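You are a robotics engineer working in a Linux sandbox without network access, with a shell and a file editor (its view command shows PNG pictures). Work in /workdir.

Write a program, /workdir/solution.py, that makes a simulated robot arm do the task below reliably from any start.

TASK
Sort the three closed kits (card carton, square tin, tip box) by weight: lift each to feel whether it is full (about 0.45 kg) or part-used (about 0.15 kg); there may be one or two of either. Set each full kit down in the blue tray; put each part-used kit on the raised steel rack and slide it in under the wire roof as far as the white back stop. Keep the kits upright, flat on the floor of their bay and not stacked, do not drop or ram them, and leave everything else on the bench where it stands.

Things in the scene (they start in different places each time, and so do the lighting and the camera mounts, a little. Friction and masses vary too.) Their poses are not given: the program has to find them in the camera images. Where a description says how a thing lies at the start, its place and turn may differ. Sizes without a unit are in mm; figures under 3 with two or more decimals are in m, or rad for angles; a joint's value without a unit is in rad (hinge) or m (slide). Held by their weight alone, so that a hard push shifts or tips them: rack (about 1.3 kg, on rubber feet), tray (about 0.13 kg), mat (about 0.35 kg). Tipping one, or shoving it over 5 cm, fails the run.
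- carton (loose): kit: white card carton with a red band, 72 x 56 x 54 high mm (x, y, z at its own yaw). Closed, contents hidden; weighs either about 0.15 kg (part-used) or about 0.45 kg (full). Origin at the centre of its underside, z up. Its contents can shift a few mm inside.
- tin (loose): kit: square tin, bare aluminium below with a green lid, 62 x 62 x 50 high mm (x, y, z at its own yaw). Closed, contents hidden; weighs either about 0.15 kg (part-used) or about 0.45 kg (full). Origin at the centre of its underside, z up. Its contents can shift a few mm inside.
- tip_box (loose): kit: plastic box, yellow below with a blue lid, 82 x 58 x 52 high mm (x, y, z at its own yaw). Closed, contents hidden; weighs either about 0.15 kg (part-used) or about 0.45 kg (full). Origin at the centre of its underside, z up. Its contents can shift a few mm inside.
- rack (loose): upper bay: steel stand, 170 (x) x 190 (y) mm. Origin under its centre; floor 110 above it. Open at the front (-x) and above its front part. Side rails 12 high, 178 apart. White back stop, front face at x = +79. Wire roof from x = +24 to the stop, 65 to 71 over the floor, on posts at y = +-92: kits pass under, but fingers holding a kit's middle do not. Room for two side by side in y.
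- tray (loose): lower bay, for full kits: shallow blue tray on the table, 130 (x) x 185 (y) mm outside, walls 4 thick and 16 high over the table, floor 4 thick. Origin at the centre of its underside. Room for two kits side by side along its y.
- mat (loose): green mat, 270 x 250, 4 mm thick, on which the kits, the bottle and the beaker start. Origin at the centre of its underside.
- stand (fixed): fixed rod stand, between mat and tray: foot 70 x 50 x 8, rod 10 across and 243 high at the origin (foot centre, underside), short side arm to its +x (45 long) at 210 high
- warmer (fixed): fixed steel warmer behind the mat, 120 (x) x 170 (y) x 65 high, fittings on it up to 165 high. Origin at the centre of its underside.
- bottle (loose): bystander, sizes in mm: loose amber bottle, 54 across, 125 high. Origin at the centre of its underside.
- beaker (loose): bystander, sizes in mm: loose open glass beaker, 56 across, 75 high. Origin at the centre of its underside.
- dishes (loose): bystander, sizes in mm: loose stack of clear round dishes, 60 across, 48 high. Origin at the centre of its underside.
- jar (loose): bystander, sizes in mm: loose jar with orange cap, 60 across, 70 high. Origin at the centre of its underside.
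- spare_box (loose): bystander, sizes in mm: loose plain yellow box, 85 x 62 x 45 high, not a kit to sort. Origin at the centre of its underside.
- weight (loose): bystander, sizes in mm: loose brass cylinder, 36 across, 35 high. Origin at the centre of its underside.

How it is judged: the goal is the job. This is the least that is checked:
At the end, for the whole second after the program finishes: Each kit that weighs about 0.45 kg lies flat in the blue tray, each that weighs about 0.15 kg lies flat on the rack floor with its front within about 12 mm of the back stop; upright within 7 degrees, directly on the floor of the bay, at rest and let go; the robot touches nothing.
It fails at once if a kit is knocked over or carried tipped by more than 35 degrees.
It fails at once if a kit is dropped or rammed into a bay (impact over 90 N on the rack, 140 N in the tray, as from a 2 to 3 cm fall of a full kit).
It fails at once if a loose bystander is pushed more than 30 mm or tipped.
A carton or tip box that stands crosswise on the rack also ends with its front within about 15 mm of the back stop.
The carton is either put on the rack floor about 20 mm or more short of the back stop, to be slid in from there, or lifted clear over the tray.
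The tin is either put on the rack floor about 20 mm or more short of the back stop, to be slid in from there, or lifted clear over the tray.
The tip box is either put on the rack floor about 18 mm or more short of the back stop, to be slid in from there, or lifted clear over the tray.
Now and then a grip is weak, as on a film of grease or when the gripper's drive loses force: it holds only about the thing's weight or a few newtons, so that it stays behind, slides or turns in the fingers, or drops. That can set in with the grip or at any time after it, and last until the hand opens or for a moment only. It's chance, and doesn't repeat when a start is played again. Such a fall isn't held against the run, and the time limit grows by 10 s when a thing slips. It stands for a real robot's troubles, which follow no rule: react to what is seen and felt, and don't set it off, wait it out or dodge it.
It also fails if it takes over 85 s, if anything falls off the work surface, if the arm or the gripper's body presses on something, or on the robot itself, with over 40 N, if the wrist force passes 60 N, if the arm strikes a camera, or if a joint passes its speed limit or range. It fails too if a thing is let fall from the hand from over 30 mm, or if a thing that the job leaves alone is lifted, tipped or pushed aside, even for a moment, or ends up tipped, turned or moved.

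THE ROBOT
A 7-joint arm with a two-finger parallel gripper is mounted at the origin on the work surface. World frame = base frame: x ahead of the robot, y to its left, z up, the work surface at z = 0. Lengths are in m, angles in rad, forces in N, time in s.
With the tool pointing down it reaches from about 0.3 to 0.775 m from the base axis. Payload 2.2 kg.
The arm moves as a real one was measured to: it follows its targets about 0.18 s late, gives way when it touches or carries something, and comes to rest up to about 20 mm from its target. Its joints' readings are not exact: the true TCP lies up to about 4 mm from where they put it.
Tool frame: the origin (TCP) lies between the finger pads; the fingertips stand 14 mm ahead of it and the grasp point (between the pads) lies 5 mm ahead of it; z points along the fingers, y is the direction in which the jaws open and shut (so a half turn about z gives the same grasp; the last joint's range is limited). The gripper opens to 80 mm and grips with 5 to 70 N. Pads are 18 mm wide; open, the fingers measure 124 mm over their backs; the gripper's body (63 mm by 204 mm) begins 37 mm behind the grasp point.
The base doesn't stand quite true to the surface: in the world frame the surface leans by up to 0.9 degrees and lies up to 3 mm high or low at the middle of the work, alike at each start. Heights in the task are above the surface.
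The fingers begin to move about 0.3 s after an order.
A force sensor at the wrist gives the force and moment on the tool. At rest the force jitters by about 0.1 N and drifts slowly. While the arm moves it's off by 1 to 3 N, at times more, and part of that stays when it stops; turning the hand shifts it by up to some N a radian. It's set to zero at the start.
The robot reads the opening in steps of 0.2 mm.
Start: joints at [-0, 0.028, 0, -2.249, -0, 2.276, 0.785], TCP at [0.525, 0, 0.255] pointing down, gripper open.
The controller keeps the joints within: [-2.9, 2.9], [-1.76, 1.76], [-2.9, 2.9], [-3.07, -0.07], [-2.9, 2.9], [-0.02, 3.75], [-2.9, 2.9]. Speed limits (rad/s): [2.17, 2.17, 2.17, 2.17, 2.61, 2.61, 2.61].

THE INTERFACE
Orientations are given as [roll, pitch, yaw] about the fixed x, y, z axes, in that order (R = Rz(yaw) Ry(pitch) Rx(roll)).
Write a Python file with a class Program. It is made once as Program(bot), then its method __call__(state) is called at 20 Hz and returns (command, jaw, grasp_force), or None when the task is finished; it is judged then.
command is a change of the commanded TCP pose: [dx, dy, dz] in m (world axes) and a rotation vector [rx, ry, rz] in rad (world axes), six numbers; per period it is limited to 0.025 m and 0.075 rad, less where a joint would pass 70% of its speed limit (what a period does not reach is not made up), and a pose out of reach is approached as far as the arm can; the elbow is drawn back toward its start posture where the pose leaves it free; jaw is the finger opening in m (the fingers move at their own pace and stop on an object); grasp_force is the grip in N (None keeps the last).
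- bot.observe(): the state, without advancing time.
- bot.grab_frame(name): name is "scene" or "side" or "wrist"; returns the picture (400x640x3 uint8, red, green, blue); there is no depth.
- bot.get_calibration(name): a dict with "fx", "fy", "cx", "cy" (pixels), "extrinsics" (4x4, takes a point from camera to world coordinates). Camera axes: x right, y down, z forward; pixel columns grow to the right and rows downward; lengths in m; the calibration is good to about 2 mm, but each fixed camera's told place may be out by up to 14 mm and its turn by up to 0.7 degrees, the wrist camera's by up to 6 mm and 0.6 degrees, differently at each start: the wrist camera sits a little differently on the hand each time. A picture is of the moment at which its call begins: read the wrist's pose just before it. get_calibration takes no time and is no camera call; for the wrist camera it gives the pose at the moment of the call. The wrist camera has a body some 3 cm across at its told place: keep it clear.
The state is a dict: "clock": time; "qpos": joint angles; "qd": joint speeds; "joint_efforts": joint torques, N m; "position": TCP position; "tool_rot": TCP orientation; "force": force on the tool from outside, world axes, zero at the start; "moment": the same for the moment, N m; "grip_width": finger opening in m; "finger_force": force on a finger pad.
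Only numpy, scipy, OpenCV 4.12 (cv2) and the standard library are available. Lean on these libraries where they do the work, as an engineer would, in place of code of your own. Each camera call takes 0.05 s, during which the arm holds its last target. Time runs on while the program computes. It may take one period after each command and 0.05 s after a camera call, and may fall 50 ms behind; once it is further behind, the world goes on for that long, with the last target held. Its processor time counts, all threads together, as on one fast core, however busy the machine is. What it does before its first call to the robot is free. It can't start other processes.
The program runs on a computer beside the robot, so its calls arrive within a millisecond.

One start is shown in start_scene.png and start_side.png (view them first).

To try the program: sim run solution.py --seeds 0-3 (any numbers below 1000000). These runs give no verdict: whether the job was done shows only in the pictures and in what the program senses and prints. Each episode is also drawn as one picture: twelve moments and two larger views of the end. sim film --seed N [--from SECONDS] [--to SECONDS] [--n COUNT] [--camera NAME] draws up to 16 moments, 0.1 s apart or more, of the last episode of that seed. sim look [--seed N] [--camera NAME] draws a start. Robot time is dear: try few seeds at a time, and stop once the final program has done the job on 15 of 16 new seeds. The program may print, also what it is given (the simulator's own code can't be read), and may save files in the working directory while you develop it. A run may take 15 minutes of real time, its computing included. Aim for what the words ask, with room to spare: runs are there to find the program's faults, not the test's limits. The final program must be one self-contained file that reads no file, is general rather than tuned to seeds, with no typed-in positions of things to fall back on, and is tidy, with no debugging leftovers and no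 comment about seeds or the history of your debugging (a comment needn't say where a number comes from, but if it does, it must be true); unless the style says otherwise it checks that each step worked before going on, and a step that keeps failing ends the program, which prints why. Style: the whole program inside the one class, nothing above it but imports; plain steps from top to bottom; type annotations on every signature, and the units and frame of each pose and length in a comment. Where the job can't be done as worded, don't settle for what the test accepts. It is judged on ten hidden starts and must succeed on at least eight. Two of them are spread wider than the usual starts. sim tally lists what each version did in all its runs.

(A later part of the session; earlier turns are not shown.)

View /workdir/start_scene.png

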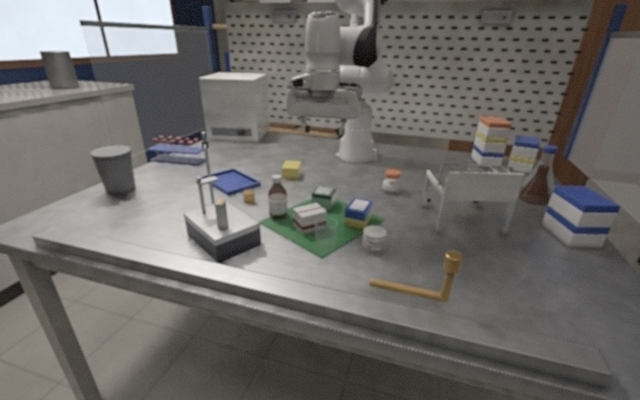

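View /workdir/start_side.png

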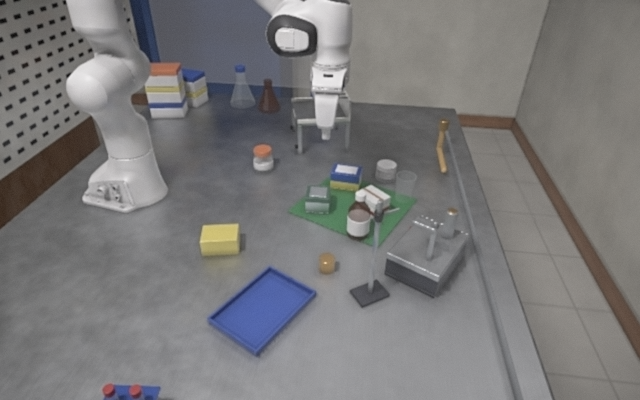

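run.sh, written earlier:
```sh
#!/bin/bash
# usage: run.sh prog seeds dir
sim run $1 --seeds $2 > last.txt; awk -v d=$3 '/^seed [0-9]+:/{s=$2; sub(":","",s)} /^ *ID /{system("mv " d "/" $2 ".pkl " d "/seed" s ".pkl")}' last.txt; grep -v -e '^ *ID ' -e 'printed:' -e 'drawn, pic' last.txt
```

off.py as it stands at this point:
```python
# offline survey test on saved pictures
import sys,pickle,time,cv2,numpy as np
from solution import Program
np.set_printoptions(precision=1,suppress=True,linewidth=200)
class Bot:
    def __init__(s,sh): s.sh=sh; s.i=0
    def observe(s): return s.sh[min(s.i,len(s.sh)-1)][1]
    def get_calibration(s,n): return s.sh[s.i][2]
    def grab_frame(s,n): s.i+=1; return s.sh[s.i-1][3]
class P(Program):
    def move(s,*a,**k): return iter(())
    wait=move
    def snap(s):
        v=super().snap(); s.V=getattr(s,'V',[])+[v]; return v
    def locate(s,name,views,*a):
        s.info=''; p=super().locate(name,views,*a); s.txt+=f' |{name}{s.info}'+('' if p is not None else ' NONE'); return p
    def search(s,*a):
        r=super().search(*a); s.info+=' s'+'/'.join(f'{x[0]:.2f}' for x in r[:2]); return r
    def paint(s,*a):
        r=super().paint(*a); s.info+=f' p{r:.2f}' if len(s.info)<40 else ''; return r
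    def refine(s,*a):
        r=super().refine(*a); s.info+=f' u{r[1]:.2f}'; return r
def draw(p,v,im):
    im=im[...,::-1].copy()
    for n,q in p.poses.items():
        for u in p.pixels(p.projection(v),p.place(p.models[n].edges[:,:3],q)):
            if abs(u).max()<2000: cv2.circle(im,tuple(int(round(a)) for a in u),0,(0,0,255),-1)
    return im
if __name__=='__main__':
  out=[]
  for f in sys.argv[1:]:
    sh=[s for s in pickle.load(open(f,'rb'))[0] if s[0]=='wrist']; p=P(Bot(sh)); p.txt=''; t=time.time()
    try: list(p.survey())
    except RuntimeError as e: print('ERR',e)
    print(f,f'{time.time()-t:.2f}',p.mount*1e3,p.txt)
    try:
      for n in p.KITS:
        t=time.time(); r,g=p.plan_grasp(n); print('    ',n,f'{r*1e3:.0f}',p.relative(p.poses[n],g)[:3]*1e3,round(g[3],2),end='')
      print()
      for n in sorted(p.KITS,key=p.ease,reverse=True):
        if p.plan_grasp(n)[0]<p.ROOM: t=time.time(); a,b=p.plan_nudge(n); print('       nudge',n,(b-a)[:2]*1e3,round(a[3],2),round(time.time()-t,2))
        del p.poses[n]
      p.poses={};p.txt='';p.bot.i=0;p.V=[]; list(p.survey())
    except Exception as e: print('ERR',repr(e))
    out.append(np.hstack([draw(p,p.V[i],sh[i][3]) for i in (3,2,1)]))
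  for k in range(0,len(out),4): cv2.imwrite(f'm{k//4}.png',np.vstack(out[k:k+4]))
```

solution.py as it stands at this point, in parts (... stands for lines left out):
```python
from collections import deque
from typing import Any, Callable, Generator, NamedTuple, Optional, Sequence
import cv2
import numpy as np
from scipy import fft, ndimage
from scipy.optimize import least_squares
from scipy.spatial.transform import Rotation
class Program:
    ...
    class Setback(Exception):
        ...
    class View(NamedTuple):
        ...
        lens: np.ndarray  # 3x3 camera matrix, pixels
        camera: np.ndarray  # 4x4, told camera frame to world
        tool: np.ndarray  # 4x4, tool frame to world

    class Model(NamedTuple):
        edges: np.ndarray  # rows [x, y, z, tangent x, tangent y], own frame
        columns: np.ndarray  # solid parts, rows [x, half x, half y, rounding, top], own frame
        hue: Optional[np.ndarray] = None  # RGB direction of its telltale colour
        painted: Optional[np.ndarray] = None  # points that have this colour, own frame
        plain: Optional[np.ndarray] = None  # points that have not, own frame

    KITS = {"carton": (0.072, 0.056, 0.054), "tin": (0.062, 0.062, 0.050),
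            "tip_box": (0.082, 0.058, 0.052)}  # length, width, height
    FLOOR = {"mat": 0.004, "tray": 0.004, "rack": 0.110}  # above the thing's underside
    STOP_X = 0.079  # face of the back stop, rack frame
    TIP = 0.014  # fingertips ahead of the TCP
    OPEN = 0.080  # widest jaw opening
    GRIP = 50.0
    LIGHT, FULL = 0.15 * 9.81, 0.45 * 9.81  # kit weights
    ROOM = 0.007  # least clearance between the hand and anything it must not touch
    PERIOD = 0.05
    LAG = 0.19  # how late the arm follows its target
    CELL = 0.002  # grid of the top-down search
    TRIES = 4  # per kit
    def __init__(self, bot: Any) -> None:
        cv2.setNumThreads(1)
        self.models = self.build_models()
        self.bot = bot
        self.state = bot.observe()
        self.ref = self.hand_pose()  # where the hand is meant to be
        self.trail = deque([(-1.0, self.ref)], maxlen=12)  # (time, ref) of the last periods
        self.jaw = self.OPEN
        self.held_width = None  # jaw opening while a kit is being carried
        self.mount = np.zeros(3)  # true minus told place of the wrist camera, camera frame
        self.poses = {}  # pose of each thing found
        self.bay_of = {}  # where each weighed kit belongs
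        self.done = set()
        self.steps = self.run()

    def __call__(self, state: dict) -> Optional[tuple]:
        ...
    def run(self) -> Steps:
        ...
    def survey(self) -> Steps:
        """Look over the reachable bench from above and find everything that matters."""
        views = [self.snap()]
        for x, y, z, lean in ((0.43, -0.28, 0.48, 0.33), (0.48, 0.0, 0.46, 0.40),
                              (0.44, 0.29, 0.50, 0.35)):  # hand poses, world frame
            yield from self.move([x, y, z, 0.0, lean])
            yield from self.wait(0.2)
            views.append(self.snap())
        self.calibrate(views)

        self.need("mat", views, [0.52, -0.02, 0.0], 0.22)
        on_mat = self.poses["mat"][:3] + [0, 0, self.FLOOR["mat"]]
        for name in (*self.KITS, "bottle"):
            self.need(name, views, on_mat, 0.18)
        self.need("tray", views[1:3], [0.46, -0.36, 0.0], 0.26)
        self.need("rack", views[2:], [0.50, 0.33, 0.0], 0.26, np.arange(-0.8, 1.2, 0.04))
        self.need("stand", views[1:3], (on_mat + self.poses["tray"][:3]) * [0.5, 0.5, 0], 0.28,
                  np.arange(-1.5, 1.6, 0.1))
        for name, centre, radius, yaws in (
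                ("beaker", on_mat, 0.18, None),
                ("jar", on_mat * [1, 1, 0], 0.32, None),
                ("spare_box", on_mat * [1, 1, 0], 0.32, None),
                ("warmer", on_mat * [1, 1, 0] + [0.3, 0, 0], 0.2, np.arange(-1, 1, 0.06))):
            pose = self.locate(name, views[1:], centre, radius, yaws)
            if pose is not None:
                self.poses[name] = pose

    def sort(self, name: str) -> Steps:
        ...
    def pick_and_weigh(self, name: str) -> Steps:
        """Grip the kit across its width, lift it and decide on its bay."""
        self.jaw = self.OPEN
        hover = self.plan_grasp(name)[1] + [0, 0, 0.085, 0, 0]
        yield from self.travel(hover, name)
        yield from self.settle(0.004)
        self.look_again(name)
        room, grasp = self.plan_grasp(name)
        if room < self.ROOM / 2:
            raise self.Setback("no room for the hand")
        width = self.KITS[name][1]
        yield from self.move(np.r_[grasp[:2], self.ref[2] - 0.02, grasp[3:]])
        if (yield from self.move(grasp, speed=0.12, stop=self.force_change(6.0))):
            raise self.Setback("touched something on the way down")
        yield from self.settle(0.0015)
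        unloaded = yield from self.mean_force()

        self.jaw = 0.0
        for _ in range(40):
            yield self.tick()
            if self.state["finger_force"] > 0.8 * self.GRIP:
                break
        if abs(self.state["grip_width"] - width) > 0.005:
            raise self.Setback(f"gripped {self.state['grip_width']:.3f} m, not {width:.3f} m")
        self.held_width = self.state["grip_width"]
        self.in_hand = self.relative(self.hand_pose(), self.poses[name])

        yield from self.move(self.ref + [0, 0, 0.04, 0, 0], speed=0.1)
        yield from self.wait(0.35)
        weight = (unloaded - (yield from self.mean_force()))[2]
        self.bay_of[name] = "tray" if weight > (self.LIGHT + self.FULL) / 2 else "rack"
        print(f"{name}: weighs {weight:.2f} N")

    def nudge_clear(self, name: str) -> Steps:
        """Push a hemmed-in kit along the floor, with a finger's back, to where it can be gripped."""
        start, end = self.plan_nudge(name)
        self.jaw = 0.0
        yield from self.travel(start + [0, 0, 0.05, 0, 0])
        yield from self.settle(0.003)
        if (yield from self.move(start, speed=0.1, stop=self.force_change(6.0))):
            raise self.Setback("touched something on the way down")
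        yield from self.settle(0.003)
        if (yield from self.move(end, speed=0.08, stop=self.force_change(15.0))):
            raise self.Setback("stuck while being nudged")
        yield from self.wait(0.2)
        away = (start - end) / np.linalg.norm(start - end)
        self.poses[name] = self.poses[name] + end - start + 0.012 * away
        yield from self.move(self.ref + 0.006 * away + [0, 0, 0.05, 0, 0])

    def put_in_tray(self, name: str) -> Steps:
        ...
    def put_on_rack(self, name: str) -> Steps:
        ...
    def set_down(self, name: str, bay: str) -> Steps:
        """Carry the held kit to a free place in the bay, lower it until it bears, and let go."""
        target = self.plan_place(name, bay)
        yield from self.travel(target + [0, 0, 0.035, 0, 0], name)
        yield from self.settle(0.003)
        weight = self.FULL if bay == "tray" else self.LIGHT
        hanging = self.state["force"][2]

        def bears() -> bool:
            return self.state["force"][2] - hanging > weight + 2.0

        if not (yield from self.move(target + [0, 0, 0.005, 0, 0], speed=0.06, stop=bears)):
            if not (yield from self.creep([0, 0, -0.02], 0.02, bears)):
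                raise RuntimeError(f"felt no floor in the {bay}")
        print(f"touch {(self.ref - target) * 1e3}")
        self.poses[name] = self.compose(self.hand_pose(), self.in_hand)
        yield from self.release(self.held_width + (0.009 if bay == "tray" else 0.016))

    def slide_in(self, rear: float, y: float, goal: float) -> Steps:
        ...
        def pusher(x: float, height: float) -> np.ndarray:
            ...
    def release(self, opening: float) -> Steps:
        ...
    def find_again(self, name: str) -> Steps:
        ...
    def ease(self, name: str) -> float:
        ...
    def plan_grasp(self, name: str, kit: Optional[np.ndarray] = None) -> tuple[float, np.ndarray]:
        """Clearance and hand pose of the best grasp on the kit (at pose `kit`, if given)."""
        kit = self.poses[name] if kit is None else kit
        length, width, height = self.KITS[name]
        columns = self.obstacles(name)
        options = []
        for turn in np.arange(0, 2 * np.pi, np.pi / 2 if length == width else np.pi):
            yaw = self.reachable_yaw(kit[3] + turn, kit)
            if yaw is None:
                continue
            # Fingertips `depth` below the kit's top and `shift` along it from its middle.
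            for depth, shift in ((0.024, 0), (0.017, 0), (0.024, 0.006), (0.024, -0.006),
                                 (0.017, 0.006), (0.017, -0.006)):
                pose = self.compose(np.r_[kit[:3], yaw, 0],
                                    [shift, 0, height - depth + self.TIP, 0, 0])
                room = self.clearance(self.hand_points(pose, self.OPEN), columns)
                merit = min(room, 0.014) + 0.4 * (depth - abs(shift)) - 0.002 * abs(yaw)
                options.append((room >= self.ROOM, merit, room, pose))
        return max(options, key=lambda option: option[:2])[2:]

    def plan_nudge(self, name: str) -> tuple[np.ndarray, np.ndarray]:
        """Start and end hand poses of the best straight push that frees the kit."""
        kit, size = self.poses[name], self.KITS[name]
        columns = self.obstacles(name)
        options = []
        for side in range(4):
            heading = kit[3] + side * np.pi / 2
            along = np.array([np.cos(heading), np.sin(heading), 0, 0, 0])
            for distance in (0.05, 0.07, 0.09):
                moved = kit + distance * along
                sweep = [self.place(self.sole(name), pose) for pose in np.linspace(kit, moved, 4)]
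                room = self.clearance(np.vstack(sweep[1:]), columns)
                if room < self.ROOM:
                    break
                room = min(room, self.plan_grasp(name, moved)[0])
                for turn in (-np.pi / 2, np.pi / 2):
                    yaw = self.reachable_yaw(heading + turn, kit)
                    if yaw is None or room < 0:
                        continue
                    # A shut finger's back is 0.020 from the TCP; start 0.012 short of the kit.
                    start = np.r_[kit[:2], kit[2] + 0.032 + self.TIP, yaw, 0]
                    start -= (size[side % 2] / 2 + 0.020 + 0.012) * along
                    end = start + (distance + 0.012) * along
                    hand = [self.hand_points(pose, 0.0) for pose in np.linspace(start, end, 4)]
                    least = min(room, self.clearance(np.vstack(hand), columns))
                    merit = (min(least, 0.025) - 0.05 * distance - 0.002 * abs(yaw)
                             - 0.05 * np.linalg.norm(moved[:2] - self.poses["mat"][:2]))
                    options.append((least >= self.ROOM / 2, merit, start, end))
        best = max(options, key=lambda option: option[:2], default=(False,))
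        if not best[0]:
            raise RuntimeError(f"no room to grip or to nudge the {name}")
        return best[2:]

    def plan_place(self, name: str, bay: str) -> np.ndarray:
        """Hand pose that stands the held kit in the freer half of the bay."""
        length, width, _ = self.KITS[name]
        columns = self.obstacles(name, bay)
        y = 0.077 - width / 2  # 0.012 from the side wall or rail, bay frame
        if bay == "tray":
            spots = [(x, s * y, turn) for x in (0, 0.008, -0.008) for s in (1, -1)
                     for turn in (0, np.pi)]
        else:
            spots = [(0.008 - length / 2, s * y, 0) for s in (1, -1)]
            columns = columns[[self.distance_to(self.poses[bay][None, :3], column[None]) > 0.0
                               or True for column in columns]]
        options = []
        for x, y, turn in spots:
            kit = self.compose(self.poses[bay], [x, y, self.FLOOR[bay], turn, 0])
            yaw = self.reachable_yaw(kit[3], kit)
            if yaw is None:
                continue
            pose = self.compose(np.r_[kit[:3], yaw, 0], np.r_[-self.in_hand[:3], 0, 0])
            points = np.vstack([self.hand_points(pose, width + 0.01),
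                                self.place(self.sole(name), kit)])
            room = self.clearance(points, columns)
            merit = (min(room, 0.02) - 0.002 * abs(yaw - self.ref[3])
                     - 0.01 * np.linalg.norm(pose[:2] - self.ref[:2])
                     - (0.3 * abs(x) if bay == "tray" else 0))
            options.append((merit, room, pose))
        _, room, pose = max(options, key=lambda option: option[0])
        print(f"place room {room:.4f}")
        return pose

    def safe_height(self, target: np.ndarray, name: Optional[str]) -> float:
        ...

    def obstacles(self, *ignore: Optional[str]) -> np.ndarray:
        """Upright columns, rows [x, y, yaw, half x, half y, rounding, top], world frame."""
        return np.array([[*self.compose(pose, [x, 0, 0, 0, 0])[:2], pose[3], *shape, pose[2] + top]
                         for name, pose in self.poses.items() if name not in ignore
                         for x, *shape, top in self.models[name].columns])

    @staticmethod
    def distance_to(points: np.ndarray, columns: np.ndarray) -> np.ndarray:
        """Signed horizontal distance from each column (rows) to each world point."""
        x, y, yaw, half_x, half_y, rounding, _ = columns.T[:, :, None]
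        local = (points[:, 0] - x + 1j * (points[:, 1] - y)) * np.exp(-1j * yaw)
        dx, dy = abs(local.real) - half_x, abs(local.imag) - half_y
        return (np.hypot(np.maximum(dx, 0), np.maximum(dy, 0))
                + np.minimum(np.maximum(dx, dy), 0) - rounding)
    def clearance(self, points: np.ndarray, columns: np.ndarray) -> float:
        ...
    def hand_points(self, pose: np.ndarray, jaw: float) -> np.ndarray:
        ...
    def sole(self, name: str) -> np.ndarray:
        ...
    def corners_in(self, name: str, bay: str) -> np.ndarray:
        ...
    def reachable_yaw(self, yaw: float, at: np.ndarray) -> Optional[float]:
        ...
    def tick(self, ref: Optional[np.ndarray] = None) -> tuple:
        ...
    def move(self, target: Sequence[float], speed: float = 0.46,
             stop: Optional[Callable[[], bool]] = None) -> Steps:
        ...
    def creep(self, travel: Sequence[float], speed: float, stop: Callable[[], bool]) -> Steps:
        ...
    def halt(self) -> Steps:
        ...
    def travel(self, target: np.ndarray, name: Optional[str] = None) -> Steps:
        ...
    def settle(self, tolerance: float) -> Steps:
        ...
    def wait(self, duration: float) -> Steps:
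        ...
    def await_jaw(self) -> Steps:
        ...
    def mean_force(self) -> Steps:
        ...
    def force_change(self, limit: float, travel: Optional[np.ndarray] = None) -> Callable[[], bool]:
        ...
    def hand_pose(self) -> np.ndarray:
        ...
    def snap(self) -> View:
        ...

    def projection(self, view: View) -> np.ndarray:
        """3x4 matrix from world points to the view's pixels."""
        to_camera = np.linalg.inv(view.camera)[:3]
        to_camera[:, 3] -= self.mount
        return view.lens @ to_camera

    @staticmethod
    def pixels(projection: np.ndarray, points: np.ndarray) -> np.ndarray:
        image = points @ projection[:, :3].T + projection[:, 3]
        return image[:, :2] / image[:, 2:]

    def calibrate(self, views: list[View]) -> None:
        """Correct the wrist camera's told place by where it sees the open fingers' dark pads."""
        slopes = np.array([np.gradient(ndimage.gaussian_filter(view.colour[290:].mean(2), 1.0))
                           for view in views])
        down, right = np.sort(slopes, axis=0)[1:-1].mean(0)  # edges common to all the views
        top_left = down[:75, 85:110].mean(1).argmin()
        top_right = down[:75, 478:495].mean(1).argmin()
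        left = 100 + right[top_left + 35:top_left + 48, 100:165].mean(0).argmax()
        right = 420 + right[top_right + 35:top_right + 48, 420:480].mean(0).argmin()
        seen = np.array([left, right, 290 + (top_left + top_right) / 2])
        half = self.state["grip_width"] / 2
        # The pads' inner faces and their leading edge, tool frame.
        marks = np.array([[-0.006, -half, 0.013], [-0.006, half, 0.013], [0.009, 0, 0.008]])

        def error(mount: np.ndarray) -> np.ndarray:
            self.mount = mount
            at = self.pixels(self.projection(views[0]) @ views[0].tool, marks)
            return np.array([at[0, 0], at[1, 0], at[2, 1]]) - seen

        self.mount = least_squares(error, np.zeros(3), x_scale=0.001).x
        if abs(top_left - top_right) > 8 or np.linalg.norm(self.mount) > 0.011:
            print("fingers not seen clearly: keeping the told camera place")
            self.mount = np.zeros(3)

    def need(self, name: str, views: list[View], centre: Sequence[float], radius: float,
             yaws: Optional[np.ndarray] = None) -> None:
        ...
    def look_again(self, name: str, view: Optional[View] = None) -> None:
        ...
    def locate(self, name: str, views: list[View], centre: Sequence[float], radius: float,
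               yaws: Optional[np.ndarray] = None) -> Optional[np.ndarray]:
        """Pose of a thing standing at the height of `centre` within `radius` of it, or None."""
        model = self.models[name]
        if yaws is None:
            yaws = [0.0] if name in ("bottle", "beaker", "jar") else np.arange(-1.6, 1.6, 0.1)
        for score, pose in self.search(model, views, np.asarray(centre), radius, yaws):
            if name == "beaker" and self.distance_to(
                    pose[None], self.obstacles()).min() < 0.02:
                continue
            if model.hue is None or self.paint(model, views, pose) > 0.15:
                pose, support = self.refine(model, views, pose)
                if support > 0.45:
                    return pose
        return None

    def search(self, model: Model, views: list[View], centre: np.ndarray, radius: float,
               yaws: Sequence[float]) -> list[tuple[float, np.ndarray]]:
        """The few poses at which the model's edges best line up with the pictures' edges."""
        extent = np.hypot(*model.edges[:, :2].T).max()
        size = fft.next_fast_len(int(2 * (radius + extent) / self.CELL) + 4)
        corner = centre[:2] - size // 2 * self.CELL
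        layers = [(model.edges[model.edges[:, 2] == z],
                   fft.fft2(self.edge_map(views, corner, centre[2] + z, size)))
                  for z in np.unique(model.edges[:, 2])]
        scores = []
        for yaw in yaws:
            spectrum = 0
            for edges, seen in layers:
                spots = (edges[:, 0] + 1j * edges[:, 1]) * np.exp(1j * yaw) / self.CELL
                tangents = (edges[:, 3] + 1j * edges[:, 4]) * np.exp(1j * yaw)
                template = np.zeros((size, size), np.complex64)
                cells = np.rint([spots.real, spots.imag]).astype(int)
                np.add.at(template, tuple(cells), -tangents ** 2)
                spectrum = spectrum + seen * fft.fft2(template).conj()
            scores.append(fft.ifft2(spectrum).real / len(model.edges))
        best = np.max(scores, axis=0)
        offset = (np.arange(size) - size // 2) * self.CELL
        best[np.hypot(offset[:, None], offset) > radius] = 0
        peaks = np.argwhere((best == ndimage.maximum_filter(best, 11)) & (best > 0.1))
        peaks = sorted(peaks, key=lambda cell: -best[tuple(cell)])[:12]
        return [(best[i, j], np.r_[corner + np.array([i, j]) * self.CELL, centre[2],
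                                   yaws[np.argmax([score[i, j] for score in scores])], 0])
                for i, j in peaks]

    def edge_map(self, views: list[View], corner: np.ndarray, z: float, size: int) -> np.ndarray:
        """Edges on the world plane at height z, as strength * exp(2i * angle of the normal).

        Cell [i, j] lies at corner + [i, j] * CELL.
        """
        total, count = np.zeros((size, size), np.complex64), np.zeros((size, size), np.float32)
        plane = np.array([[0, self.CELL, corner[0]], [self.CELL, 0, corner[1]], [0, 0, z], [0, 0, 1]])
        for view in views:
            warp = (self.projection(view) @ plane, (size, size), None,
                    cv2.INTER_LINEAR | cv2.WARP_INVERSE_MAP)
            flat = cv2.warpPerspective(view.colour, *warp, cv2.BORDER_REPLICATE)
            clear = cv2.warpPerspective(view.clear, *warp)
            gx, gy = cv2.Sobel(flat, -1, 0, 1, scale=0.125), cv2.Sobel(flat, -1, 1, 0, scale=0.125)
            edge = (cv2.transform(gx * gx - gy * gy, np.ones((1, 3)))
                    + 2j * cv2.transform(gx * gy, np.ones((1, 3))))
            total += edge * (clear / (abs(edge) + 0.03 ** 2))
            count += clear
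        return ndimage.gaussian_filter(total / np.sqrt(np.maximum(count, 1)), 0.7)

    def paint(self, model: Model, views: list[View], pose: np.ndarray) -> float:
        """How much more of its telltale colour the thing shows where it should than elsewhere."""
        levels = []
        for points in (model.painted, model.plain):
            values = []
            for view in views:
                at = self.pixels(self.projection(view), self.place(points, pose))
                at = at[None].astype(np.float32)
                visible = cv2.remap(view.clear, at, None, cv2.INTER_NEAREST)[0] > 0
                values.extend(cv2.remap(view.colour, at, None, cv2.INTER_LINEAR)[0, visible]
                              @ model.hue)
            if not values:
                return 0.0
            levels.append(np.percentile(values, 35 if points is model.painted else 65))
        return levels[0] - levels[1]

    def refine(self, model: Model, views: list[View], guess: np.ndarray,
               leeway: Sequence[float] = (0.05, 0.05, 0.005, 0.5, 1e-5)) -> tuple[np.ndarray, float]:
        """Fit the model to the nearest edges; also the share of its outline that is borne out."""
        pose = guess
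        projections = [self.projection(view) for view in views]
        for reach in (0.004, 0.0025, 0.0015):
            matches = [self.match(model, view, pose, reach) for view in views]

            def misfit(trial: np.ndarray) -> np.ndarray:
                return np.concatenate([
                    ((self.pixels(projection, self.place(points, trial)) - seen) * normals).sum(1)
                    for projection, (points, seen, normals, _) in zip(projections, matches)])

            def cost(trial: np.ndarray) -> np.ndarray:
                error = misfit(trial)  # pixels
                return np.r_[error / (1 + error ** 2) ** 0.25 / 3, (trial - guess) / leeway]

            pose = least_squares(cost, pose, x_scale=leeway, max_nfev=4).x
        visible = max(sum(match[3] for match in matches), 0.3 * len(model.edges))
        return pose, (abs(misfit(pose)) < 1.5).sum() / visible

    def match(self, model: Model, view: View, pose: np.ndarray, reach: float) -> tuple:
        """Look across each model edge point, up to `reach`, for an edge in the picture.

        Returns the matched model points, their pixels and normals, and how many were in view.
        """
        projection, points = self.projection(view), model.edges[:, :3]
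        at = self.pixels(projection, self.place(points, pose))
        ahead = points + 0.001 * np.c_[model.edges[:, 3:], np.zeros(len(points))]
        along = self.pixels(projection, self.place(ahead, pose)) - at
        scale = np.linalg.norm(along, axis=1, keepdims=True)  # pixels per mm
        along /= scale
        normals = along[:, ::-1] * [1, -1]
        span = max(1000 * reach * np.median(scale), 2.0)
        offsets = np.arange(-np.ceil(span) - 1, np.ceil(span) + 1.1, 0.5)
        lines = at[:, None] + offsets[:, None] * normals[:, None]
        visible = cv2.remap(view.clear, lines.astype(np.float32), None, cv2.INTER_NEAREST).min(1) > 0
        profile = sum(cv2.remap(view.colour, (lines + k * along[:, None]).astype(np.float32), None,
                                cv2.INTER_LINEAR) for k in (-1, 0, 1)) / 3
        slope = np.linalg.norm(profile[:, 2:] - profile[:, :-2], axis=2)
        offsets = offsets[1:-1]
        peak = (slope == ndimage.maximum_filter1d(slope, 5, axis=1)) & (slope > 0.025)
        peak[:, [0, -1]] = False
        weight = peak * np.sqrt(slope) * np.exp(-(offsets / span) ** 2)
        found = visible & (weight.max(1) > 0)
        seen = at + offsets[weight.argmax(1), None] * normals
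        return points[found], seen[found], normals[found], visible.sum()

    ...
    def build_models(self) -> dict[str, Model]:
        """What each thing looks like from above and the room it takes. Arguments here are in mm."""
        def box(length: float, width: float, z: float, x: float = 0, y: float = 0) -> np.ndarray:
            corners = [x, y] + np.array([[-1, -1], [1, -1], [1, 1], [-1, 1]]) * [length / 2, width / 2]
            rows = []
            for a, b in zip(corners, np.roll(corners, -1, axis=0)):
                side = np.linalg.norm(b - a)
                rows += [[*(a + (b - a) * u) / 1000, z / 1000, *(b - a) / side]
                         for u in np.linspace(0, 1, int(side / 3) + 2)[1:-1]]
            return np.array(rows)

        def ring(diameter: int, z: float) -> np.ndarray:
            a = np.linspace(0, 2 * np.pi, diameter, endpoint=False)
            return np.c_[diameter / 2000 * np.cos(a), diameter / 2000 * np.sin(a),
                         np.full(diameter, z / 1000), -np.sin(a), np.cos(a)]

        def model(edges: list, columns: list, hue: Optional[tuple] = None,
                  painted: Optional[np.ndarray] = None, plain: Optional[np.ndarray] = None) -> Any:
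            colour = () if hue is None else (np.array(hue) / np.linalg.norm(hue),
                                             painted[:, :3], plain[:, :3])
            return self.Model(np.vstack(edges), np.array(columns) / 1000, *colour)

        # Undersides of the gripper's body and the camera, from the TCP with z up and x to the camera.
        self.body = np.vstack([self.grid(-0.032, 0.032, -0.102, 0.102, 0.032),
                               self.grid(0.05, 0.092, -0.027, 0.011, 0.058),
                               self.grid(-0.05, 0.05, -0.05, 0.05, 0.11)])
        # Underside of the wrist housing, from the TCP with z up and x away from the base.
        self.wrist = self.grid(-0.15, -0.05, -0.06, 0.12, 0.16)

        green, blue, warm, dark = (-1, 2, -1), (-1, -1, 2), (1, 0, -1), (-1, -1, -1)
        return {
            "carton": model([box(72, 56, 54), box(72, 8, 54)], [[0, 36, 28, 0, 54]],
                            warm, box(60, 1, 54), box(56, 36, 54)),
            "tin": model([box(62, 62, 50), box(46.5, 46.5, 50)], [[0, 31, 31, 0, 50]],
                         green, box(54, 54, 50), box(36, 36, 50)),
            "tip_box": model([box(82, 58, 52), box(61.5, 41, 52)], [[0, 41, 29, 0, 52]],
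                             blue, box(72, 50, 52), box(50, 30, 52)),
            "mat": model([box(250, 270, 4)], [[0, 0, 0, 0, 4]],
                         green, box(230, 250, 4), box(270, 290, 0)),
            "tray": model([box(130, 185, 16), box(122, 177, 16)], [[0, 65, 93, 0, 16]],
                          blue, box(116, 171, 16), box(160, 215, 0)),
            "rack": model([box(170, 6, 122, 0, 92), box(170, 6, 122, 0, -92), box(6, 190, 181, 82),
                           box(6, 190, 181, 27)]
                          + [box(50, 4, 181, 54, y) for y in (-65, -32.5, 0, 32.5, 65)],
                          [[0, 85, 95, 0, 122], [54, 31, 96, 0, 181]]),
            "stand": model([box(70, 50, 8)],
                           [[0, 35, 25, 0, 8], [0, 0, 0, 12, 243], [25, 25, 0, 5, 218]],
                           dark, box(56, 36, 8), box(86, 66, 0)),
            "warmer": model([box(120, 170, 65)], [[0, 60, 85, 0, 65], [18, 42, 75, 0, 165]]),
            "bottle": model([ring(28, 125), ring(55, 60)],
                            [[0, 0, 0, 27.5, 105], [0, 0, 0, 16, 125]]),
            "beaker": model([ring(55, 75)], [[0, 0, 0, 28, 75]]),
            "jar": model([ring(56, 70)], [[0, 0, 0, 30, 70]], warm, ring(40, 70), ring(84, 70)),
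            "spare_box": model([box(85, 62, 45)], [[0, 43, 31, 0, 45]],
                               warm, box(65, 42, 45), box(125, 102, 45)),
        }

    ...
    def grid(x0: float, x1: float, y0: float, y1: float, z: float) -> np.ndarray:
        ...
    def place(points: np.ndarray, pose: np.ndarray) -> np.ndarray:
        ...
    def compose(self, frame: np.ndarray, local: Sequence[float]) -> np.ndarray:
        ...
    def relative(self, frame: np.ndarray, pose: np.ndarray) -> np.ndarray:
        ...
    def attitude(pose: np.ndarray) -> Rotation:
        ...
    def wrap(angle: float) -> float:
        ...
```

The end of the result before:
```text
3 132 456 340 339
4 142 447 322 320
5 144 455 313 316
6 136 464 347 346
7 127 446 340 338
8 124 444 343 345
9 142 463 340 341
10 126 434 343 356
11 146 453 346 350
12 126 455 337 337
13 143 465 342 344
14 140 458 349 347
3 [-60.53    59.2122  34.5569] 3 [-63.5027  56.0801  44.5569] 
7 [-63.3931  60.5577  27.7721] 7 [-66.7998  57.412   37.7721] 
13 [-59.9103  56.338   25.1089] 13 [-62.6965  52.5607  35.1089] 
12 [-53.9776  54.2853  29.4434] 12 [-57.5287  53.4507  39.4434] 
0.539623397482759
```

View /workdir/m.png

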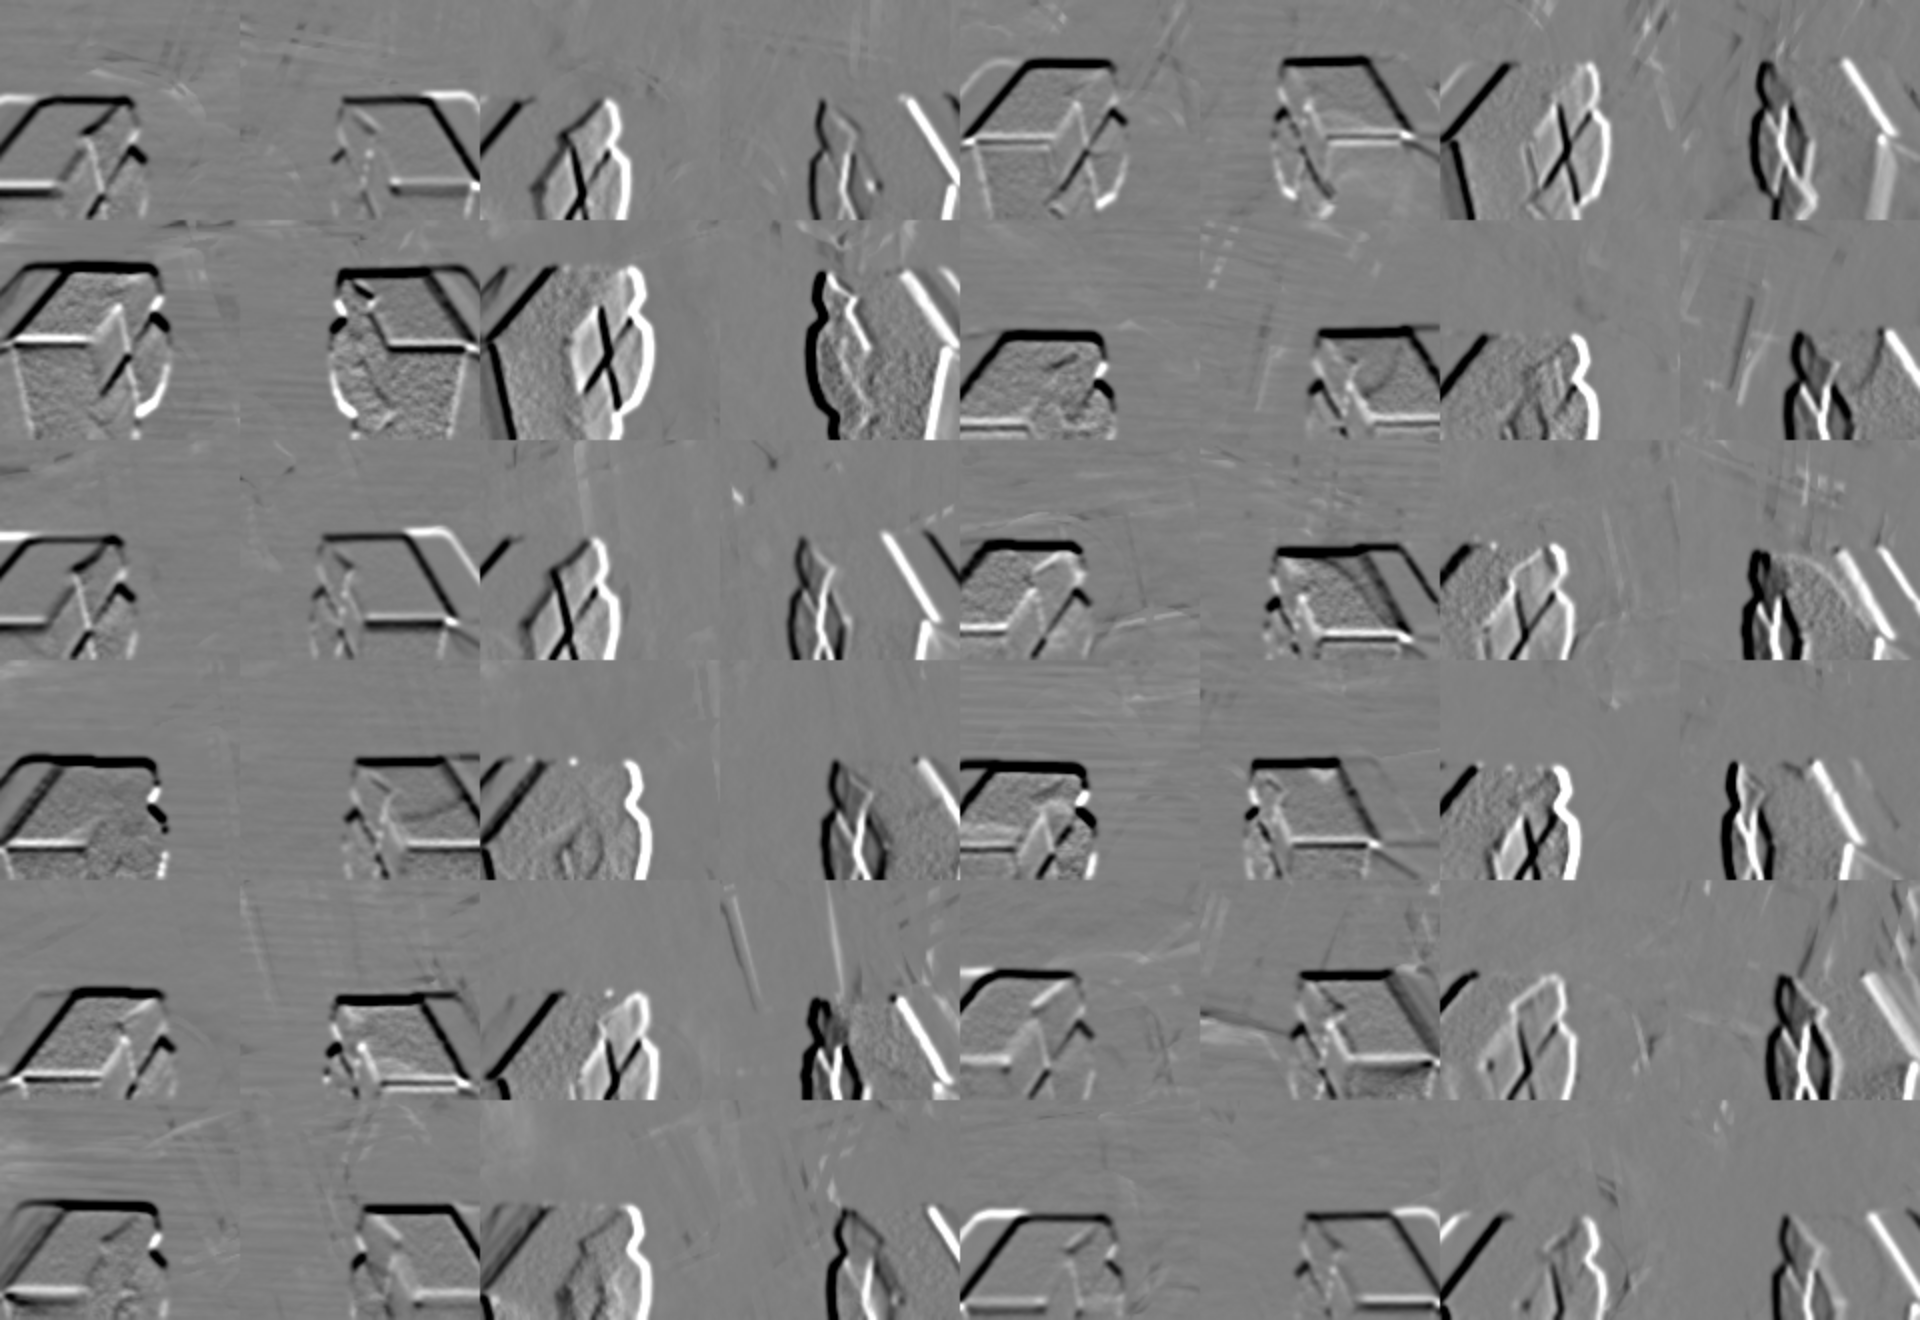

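```bash
cd /workdir; cat > ed.py <<'E'
import re
def sub(a,b,f='solution.py'):
    s=open(f).read(); assert s.count(a)==1,(s.count(a),a); open(f,'w').write(s.replace(a,b))
def between(a,b,new,f='solution.py'):
    s=open(f).read(); assert s.count(a)==1,(s.count(a),a); i=s.index(a); j=s.index(b,i); open(f,'w').write(s[:i]+new+s[j:])
E
cat > e1.py <<'E'
from ed import *
between('        down, right = np.sort(slopes','        half = self.state','''        down, across = np.sort(slopes, axis=0)[1:-1].mean(0)  # edges common to all the views
        leading = ndimage.uniform_filter1d(-down, 25, axis=1)[:70]
        inner = ndimage.uniform_filter1d(across, 15, axis=0)[38:108]
        corners = []
        for side, columns in ((1, np.arange(100, 170)), (-1, np.arange(415, 485))):
            # A pad is an L: its inner edge, and its leading edge above and outside of that.
            score = leading[:, columns - 30 * side] + side * inner[:, columns]
            row, column = np.unravel_index(score.argmax(), score.shape)
            corners.append((columns[column], 290 + row))
        (left, top_left), (right, top_right) = corners
        seen = np.array([left, right, (top_left + top_right) / 2])  # pixels
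''')
between('        self.need("mat"','    def sort(','''        start, tray_view, mat_view, rack_view = views
        views = [mat_view, tray_view, rack_view, start]

        self.need("rack", [rack_view, mat_view], [0.50, 0.33, 0.0], 0.26, np.arange(-0.8, 1.2, 0.05))
        if self.share_seen("rack", rack_view, self.poses["rack"]) < 0.8:
            rack = self.poses["rack"]
            yield from self.move(self.compose(rack, [-0.03, 0, 0.42, 0, 0.25]))
            yield from self.wait(0.2)
            self.need("rack", [self.snap()], rack[:3], 0.08, rack[3] + np.arange(-0.2, 0.2, 0.04))
        self.need("mat", views[:3], [0.52, -0.02, 0.0], 0.22, np.arange(-1.6, 1.6, 0.08))
        middle = self.poses["mat"][:3] * [1, 1, 0]
        for name in (*self.KITS, "bottle"):
            self.need(name, views, middle + [0, 0, self.FLOOR["mat"]], 0.18)
        self.need("tray", [tray_view, mat_view], [0.46, -0.36, 0.0], 0.26)
        self.need("stand", views[:2], (middle + self.poses["tray"][:3]) * [0.5, 0.5, 0], 0.28,
                  np.arange(-1.5, 1.6, 0.15))
        for name, centre, radius, yaws in (
                ("beaker", middle + [0, 0, self.FLOOR["mat"]], 0.18, None),
                ("jar", middle, 0.26, None), ("spare_box", middle, 0.26, None),
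                ("warmer", middle + [0.26, 0, 0], 0.2, np.arange(-1, 1, 0.08))):
            pose = self.locate(name, views[:3], centre, radius, yaws)
            if pose is not None:  # out of sight, it is also out of the way
                self.poses[name] = pose

''')
between('        for score, pose in self.search','    def search(','''        for pose in self.search(model, views, np.asarray(centre), radius, yaws):
            if name == "beaker" and self.distance_to(pose[None], self.obstacles()).min() < 0.02:
                continue  # the rim of something else
            if model.hue is not None and self.paint(model, views, pose) < 1:
                continue
            shares = [self.share_seen(name, view, pose) for view in views]
            view = next(view for view, share in zip(views, shares) if share >= 0.8 * max(shares))
            pose, support = self.refine(model, view, pose)
            if support > 0.5:
                return pose
        return None

    def share_seen(self, name: str, view: View, pose: np.ndarray) -> float:
        """Share of a thing's edges that lies in the clear part of the view."""
        return self.sample(view, view.clear, self.place(self.models[name].edges[:, :3], pose)).mean()

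    def sample(self, view: View, image: np.ndarray, points: np.ndarray) -> np.ndarray:
        """Values of one of the view's images where world points appear; 0 outside it."""
        at = self.pixels(self.projection(view), points)[None].astype(np.float32)
        return cv2.remap(image, at, None, cv2.INTER_NEAREST)[0]

''')
sub('list[tuple[float, np.ndarray]]:','list[np.ndarray]:')
between('        return [(best[i, j]','    def edge_map','''        return [np.r_[corner + np.array([i, j]) * self.CELL, centre[2],
                      yaws[np.argmax([score[i, j] for score in scores])], 0] for i, j in peaks]

''')
between('    def paint(','    def match(','''    def paint(self, model: Model, views: list[View], pose: np.ndarray) -> float:
        """Contrast in the thing's telltale colour, as a multiple of the least to be expected."""
        levels = []
        for points, percentile in ((model.painted, 35), (model.plain, 65)):
            points = self.place(points, pose)
            values = np.concatenate([
                self.sample(view, view.colour, points)[self.sample(view, view.clear, points) > 0]
                for view in views])
            if not len(values):
                return 0.0
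            levels.append(np.percentile(values @ model.hue, percentile))
        return levels[0] - levels[1]

    def refine(self, model: Model, view: View, guess: np.ndarray,
               leeway: Sequence[float] = (0.05, 0.05, 0.005, 0.5, 1e-5)) -> tuple[np.ndarray, float]:
        """Fit the model to the nearest edges; also the share of its edges that is borne out."""
        pose, projection = guess, self.projection(view)
        for reach in (0.005, 0.003, 0.0015):
            points, seen, normals, visible = self.match(model, view, pose, reach)

            def misfit(trial: np.ndarray) -> np.ndarray:  # pixels
                return ((self.pixels(projection, self.place(points, trial)) - seen) * normals).sum(1)

            def cost(trial: np.ndarray) -> np.ndarray:
                error = misfit(trial)
                return np.r_[error / (1 + error ** 2) ** 0.25 / 3, (trial - guess) / leeway]

            pose = least_squares(cost, pose, x_scale=leeway, max_nfev=4).x
        return pose, (abs(misfit(pose)) < 1.5).sum() / max(visible, 0.25 * len(model.edges))

''')
sub('''            colour = () if hue is None else (np.array(hue) / np.linalg.norm(hue),
                                             painted[:, :3], plain[:, :3])
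            return self.Model(np.vstack(edges), np.array(columns) / 1000, *colour)''','''            colour = () if hue is None else (hue, painted[:, :3], plain[:, :3])
            return self.Model(np.vstack(edges), np.array(columns) / 1000, *colour)''')
sub('hue: Optional[tuple] = None','hue: Optional[np.ndarray] = None')
sub('# RGB direction of its telltale colour','# telltale colour: RGB direction / least contrast')
between('        green, blue, warm, dark','    @staticmethod\n    def grid','''        green, blue, warm, red, dark = (np.array(rgb) / np.linalg.norm(rgb) for rgb in (
            (-1, 2, -1), (-1, -1, 2), (1, 0, -1), (2, -1, -1), (-1, -1, -1)))
        return {
            "carton": model([box(72, 56, 54), box(72, 8, 54)], [[0, 36, 28, 0, 54]],
                            warm / 0.15, box(60, 1, 54), box(56, 36, 54)),
            "tin": model([box(62, 62, 50), box(46.5, 46.5, 50)], [[0, 31, 31, 0, 50]],
                         green / 0.08, box(54, 54, 50), box(36, 36, 50)),
            "tip_box": model([box(82, 58, 52), box(61.5, 41, 52)], [[0, 41, 29, 0, 52]],
                             blue / 0.2, box(72, 50, 52), box(50, 30, 52)),
            "mat": model([box(250, 270, 4)], [], green / 0.15, box(230, 250, 4), box(270, 290, 0)),
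            "tray": model([box(130, 185, 16), box(122, 177, 16)], [[0, 65, 93, 0, 16]],
                          blue / 0.2, box(116, 171, 16), box(160, 215, 0)),
            "rack": model([box(170, 6, 122, 0, 92), box(170, 6, 122, 0, -92), box(6, 190, 181, 82),
                           box(6, 190, 181, 27)]
                          + [box(50, 4, 181, 54, y) for y in (-65, -32.5, 0, 32.5, 65)],
                          [[0, 85, 95, 0, 122], [54, 31, 96, 0, 181]]),
            "stand": model([box(70, 50, 8)],
                           [[0, 35, 25, 0, 8], [0, 0, 0, 12, 243], [25, 25, 0, 5, 218]],
                           dark / 0.2, box(56, 36, 8), box(86, 66, 0)),
            "warmer": model([box(120, 170, 65)], [[0, 60, 85, 0, 65], [18, 42, 75, 0, 165]],
                            red / 0.2, box(6, 6, 35, -62, 57), box(100, 150, 65)),
            "bottle": model([ring(28, 125), ring(55, 60)],
                            [[0, 0, 0, 27.5, 105], [0, 0, 0, 16, 125]]),
            "beaker": model([ring(55, 75)], [[0, 0, 0, 28, 75]]),
            "jar": model([ring(54, 70)], [[0, 0, 0, 30, 70]], red / 0.5, ring(40, 70), ring(84, 70)),
            "spare_box": model([box(85, 62, 45)], [[0, 43, 31, 0, 45]],
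                               warm / 0.5, box(65, 42, 45), box(125, 102, 45)),
        }

''')
between('            columns = columns[[self','        options = []','')
sub('''        target = self.plan_place(name, bay)
        yield from self.travel(target + [0, 0, 0.035, 0, 0], name)
        yield from self.settle(0.003)
''','''        yield from self.travel(self.plan_place(name, bay) + [0, 0, 0.095, 0, 0], name)
        yield from self.settle(0.005)
        view = self.snap()
        view.clear[225:] = 0  # hidden by the kit
        self.look_again(bay, view)
        target = self.plan_place(name, bay)
        yield from self.move(target + [0, 0, 0.03, 0, 0], speed=0.2)
        yield from self.settle(0.003)
''')
sub('''        self.look_again(name)
        room, grasp''','''        surveyed = self.poses[name]
        self.look_again(name)
        if name in self.unmoved:  # the mat's things were surveyed together and share this error
            self.unmoved.remove(name)
            for other in self.unmoved & self.poses.keys():
                self.poses[other][:3] += (self.poses[name] - surveyed)[:3]
        room, grasp''')
sub('''        self.done = set()
''','''        self.unmoved = {*self.KITS, "bottle", "beaker"}  # still known from the survey only
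        self.in_hand = np.zeros(5)  # pose of the held kit in the upright hand's frame
        self.done = set()
''')
sub('''        self.jaw = 0.0
        yield from self.travel(start''','''        self.unmoved.discard(name)
        self.jaw = 0.0
        yield from self.travel(start''')
sub("s.info+=' s'+'/'.join(f'{x[0]:.2f}' for x in r[:2]); ","",'off.py')
E
python3 e1.py; export OMP_NUM_THREADS=1 OPENBLAS_NUM_THREADS=1; sed -i 's/v=super().snap(); s.V/v=super().snap() if s.bot.i<4 else s.V[3]; s.V/' off.py; python3 off.py data2/seed{3..14}.pkl
cat > wrap.txt <<'E'

import pickle as _pk, time as _t
_Base=Program
class Program(_Base):
    def __init__(s,bot):
        s.log=[]; s.shots=[]; s.ev=[]
        class B:
            def observe(_): return bot.observe()
            def get_calibration(_,n): return bot.get_calibration(n)
            def grab_frame(_,n):
                st=bot.observe(); c=bot.get_calibration(n); im=bot.grab_frame(n); s.shots.append((n,st,c,im)); return im
        np.set_printoptions(precision=2,suppress=True,linewidth=200)
        super().__init__(B()); s.id=_t.time_ns(); print('ID',s.id)
    def __call__(s,st):
        g=s.steps; r=None
        try: r=super().__call__(st)
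        finally:
            names=[]
            while g is not None and hasattr(g,'gi_code'): names.append(g.gi_code.co_name); g=g.gi_yieldfrom
            s.log.append((dict(st),s.ref.copy(),r,'/'.join(names[1:])))
            if r is None or len(s.log)%100==0 and len(s.log)>1500: s.dump()
        return r
    def dump(s): _pk.dump((s.shots,s.log,s.ev,s.mount,s.poses),open(f'/workdir/runs/{s.id}.pkl','wb'))
    def locate(s,name,views,centre,*a):
        s.sup=0; p=super().locate(name,views,centre,*a); s.ev.append((len(s.shots)-1,name,np.array(centre),None if p is None else p.copy(),s.sup)); return p
    def refine(s,*a,**k):
        r=super().refine(*a,**k); s.sup=r[1]; return r
E
mkdir -p runs; cat > go.sh <<'E'
#!/bin/bash
cat solution.py wrap.txt > dev.py; ./run.sh dev.py $1 runs
E
chmod +x go.sh
```

```text
data2/seed3.pkl 3.54 [-1.1 -0.2  1.9]  |rack u0.91 |mat p4.53 u0.88 |carton p2.84 u0.98 |tin p3.76 u1.00 |tip_box p5.07 u0.75 |bottle u0.90 |tray p5.43 u0.87 |stand p3.62 u0.92 |beaker u0.96 |jar p0.36 p-0.68 p0.82 p-0.51 p0.01 p-0.01 p-0.22 u0.35 NONE |spare_box p-1.38 p-0.02 p0.01 p0.30 p-0.01 p-0.24 u0.78 |warmer p5.59 u1.00
     carton 27 [ 0.  0. 44.] -0.07     tin 14 [ 0.  0. 40.] -1.18     tip_box 17 [ 0.  0. 42.] -0.29
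data2/seed4.pkl 2.27 [-0.8  2.5 -5. ]  |rack u0.95 |mat p4.00 u0.91 |carton p3.10 u1.00 |tin p4.07 u0.97 |tip_box p3.18 u0.98 |bottle u0.72 |tray p4.05 u0.78 |stand p4.18 u0.94 |beaker u0.95 |jar p0.42 p1.62 u0.94 |spare_box p-1.13 p0.02 p0.24 p-0.16 p0.22 p-0.19 p-0.01 NONE |warmer p-1.99 p-2.08 p-2.05 p0.05 p-0.13 p-0.06 u0.71
     carton 26 [ 0.  0. 44.] -0.6     tin 17 [ 0.  0. 40.] 1.85     tip_box 18 [ 0.  0. 42.] -0.49
data2/seed5.pkl 2.41 [-2.2  4.6 -2.3]  |rack u0.95 |mat p4.54 u0.92 |carton p2.56 u1.00 |tin p3.24 u1.00 |tip_box p4.61 u1.00 |bottle u0.73 |tray p5.94 u0.97 |stand p3.92 u0.90 |beaker u0.96 |jar p0.00 p0.42 p-0.10 p0.36 p0.42 p0.59 p-0.08 NONE |spare_box p-1.28 p0.24 p0.28 p-0.13 p-0.26 p-0.17 NONE |warmer p0.18 p-0.08 p0.15 p-2.52 p-2.53 p-2.72 u0.95
     carton 25 [ 0.  0. 44.] 0.6     tin 13 [ 0.  0. 40.] 0.02     tip_box 11 [ 0.  0. 49.] -0.24
data2/seed6.pkl 1.69 [-2.7 -1.3  3.3]  |rack u0.96 |mat p4.53 u0.93 |carton p3.11 u1.00 |tin p3.26 u1.00 |tip_box p4.63 u0.84 |bottle u0.76 |tray p4.03 u0.83 |stand p4.87 u0.86 |beaker u0.89 |jar p0.61 p-0.63 p0.85 p0.84 p-0.01 p-0.73 p-0.07 NONE |spare_box p-1.41 p0.46 p0.07 p-0.04 p-0.24 p0.06 p-0.13 NONE |warmer p-1.79 p-2.39 p-0.26 p-1.34 p6.51 u0.96
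     carton 31 [ 0.  0. 44.] -0.63     tin 13 [ 0.  0. 40.] -0.27     tip_box -18 [-6. -0. 42.] -0.81
       nudge tip_box [-56.3  59.6] 0.76 0.03
data2/seed7.pkl 1.71 [ 0.9 -0.5  0.2]  |rack u0.88 |mat p4.30 u0.93 |carton p3.30 u0.98 |tin p3.70 u1.00 |tip_box p5.41 u0.89 |bottle u0.82 |tray p6.45 u0.97 |stand p4.71 u0.85 |beaker u0.95 |jar p0.42 p0.77 p-0.02 p1.02 u0.24 p-0.82 p-0.05 NONE |spare_box p0.31 p-1.90 p0.00 p0.00 p-0.01 p-0.07 p-0.07 NONE |warmer p6.89 u0.99
     carton 25 [ 0.  0. 44.] 0.86     tin 16 [ 0.  0. 40.] 2.36     tip_box 19 [ 0.  0. 42.] -0.01
data2/seed8.pkl 2.89 [ 1.5 -1.6  0.5]  |rack u0.83 |rack u0.83 |mat p4.20 u0.95 |carton p3.59 u1.00 |tin p2.63 u0.99 |tip_box p4.97 u1.00 |bottle u0.83 |tray p2.40 u0.70 |stand p5.89 u0.96 |beaker u0.85 |jar p0.60 p0.04 p0.83 p0.68 p-0.08 p0.11 p-0.00 u0.26 NONE |spare_box p-1.63 p1.75 u1.00 |warmer p-0.18 p-0.15 p-0.20 p-1.67 p-0.26 p-0.06 NONE
     carton 30 [ 0.  0. 44.] -0.11     tin 14 [ 0.  0. 40.] -0.0     tip_box -18 [-6.  0. 42.] -0.18
       nudge tip_box [-100.4   17.8] 1.4 0.02
data2/seed9.pkl 2.39 [-3.2 -0.7  0.9]  |rack u0.87 |mat p3.09 u0.96 |carton p2.89 u1.00 |tin p3.41 u0.97 |tip_box p3.08 u1.00 |bottle u0.78 |tray p4.21 u0.99 |stand p3.49 u0.77 |beaker u0.89 |jar p0.54 p-0.47 p0.66 p-0.23 p0.71 p-0.25 p-0.67 NONE |spare_box p-0.69 p0.18 p-0.02 p-0.00 p-0.12 p0.03 NONE |warmer p3.52 u0.89
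     carton -3 [ 6. -0. 44.] 0.67     tin 12 [-0. -6. 40.] 0.24     tip_box 24 [ 0.  0. 42.] 0.29
ERR RuntimeError('no room to grip or to nudge the carton')
data2/seed10.pkl 2.44 [ 3.  -2.5 -4.2]  |rack u0.92 |mat p4.03 u0.92 |carton p2.75 u1.00 |tin p3.62 u0.97 |tip_box p4.83 u0.83 |bottle u0.84 |tray p5.19 u0.97 |stand p3.11 u0.85 |beaker u0.93 |jar p0.68 p-0.48 p0.55 p0.93 p-0.54 p0.05 p0.80 NONE |spare_box p-1.36 p0.42 p-0.05 p-0.04 p-0.10 p0.19 u0.84 |warmer p0.01 p-0.10 p0.40 p-1.95 p-0.04 p-0.01 u0.41 NONE
     carton 26 [ 0.  0. 44.] 0.05     tin 18 [ 0.  0. 40.] -0.36     tip_box -19 [ 6.  0. 42.] 0.07
       nudge tip_box [-81.8  -5.6] -1.5 0.02
data2/seed11.pkl 1.95 [-2.2 -4.  -4.2]  |rack u0.91 |mat p4.28 u0.94 |carton p3.06 u1.00 |tin p3.35 u1.00 |tip_box p5.25 u0.87 |bottle u0.75 |tray p6.48 u0.91 |stand p-6.36 p4.76 u0.72 |beaker u0.89 |jar p0.68 p0.85 p-0.01 p0.93 p0.00 p-0.95 p0.67 NONE |spare_box p-1.51 p-0.06 p0.43 p-0.04 p1.47 u1.00 |warmer p-2.39 p-2.42 p0.01 p-0.07 p0.04 p-0.14 u0.99
     carton 19 [ 0.  0. 44.] 0.26     tin 18 [ 0.  0. 40.] 1.77     tip_box 21 [ 0.  0. 42.] 0.47
data2/seed12.pkl 2.34 [-0.4  1.   3.6]  |rack u0.91 |rack u0.92 |mat p3.92 u0.96 |carton p3.14 u0.85 |tin p3.15 u0.99 |tip_box p5.61 u0.90 |bottle u0.86 |tray p4.26 u0.76 |stand p2.31 u0.97 |beaker u0.95 |jar p0.74 p0.55 p-0.17 p1.01 u0.41 p-0.67 p-0.55 NONE |spare_box p-1.60 p-0.08 p0.01 p0.36 p0.10 p-0.11 p-0.18 u0.98 |warmer p5.61 u0.99
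     carton 24 [ 0.  0. 44.] -0.27     tin 18 [ 0.  0. 40.] -1.52     tip_box 20 [ 0.  0. 42.] 0.38
data2/seed13.pkl 1.21 [-3.6 -1.2  1.2]  |rack u0.90 |mat p2.63 u0.95 |carton p2.90 u1.00 |tin p2.80 u0.99 |tip_box p4.75 u0.84 |bottle u0.77 |tray p4.76 u0.92 |stand p4.64 u0.95 |beaker u0.93 |jar p0.47 p0.61 p0.09 p-0.08 p-0.97 p0.24 p-0.11 NONE |spare_box p-1.00 p0.28 p-0.13 p-0.02 p-0.03 p-0.27 NONE |warmer p4.08 u0.90
     carton 22 [ 0.  0. 44.] 0.28     tin 14 [ 0.  0. 47.] 1.91     tip_box 18 [ 0.  0. 42.] 0.3
data2/seed14.pkl 2.15 [-2.3 -2.5 -0.2]  |rack u0.86 |mat p3.78 u0.90 |carton p2.84 u1.00 |tin p3.76 u0.92 |tip_box p4.61 u0.78 |bottle u0.70 |tray p4.38 u0.92 |stand p3.85 u0.77 |beaker u0.73 |jar p0.39 p0.68 p0.06 p-0.58 p0.85 p-0.27 p0.00 NONE |spare_box p-1.28 p-0.12 p0.23 p0.07 p-0.02 p0.00 p-0.03 NONE |warmer p-0.62 p2.79 u1.00
     carton -16 [ 0.  0. 51.] 0.1     tin 19 [ 0.  0. 40.] 0.55     tip_box 25 [ 0.  0. 42.] 0.44
       nudge carton [-61.7  -6.5] 1.68 0.03
```

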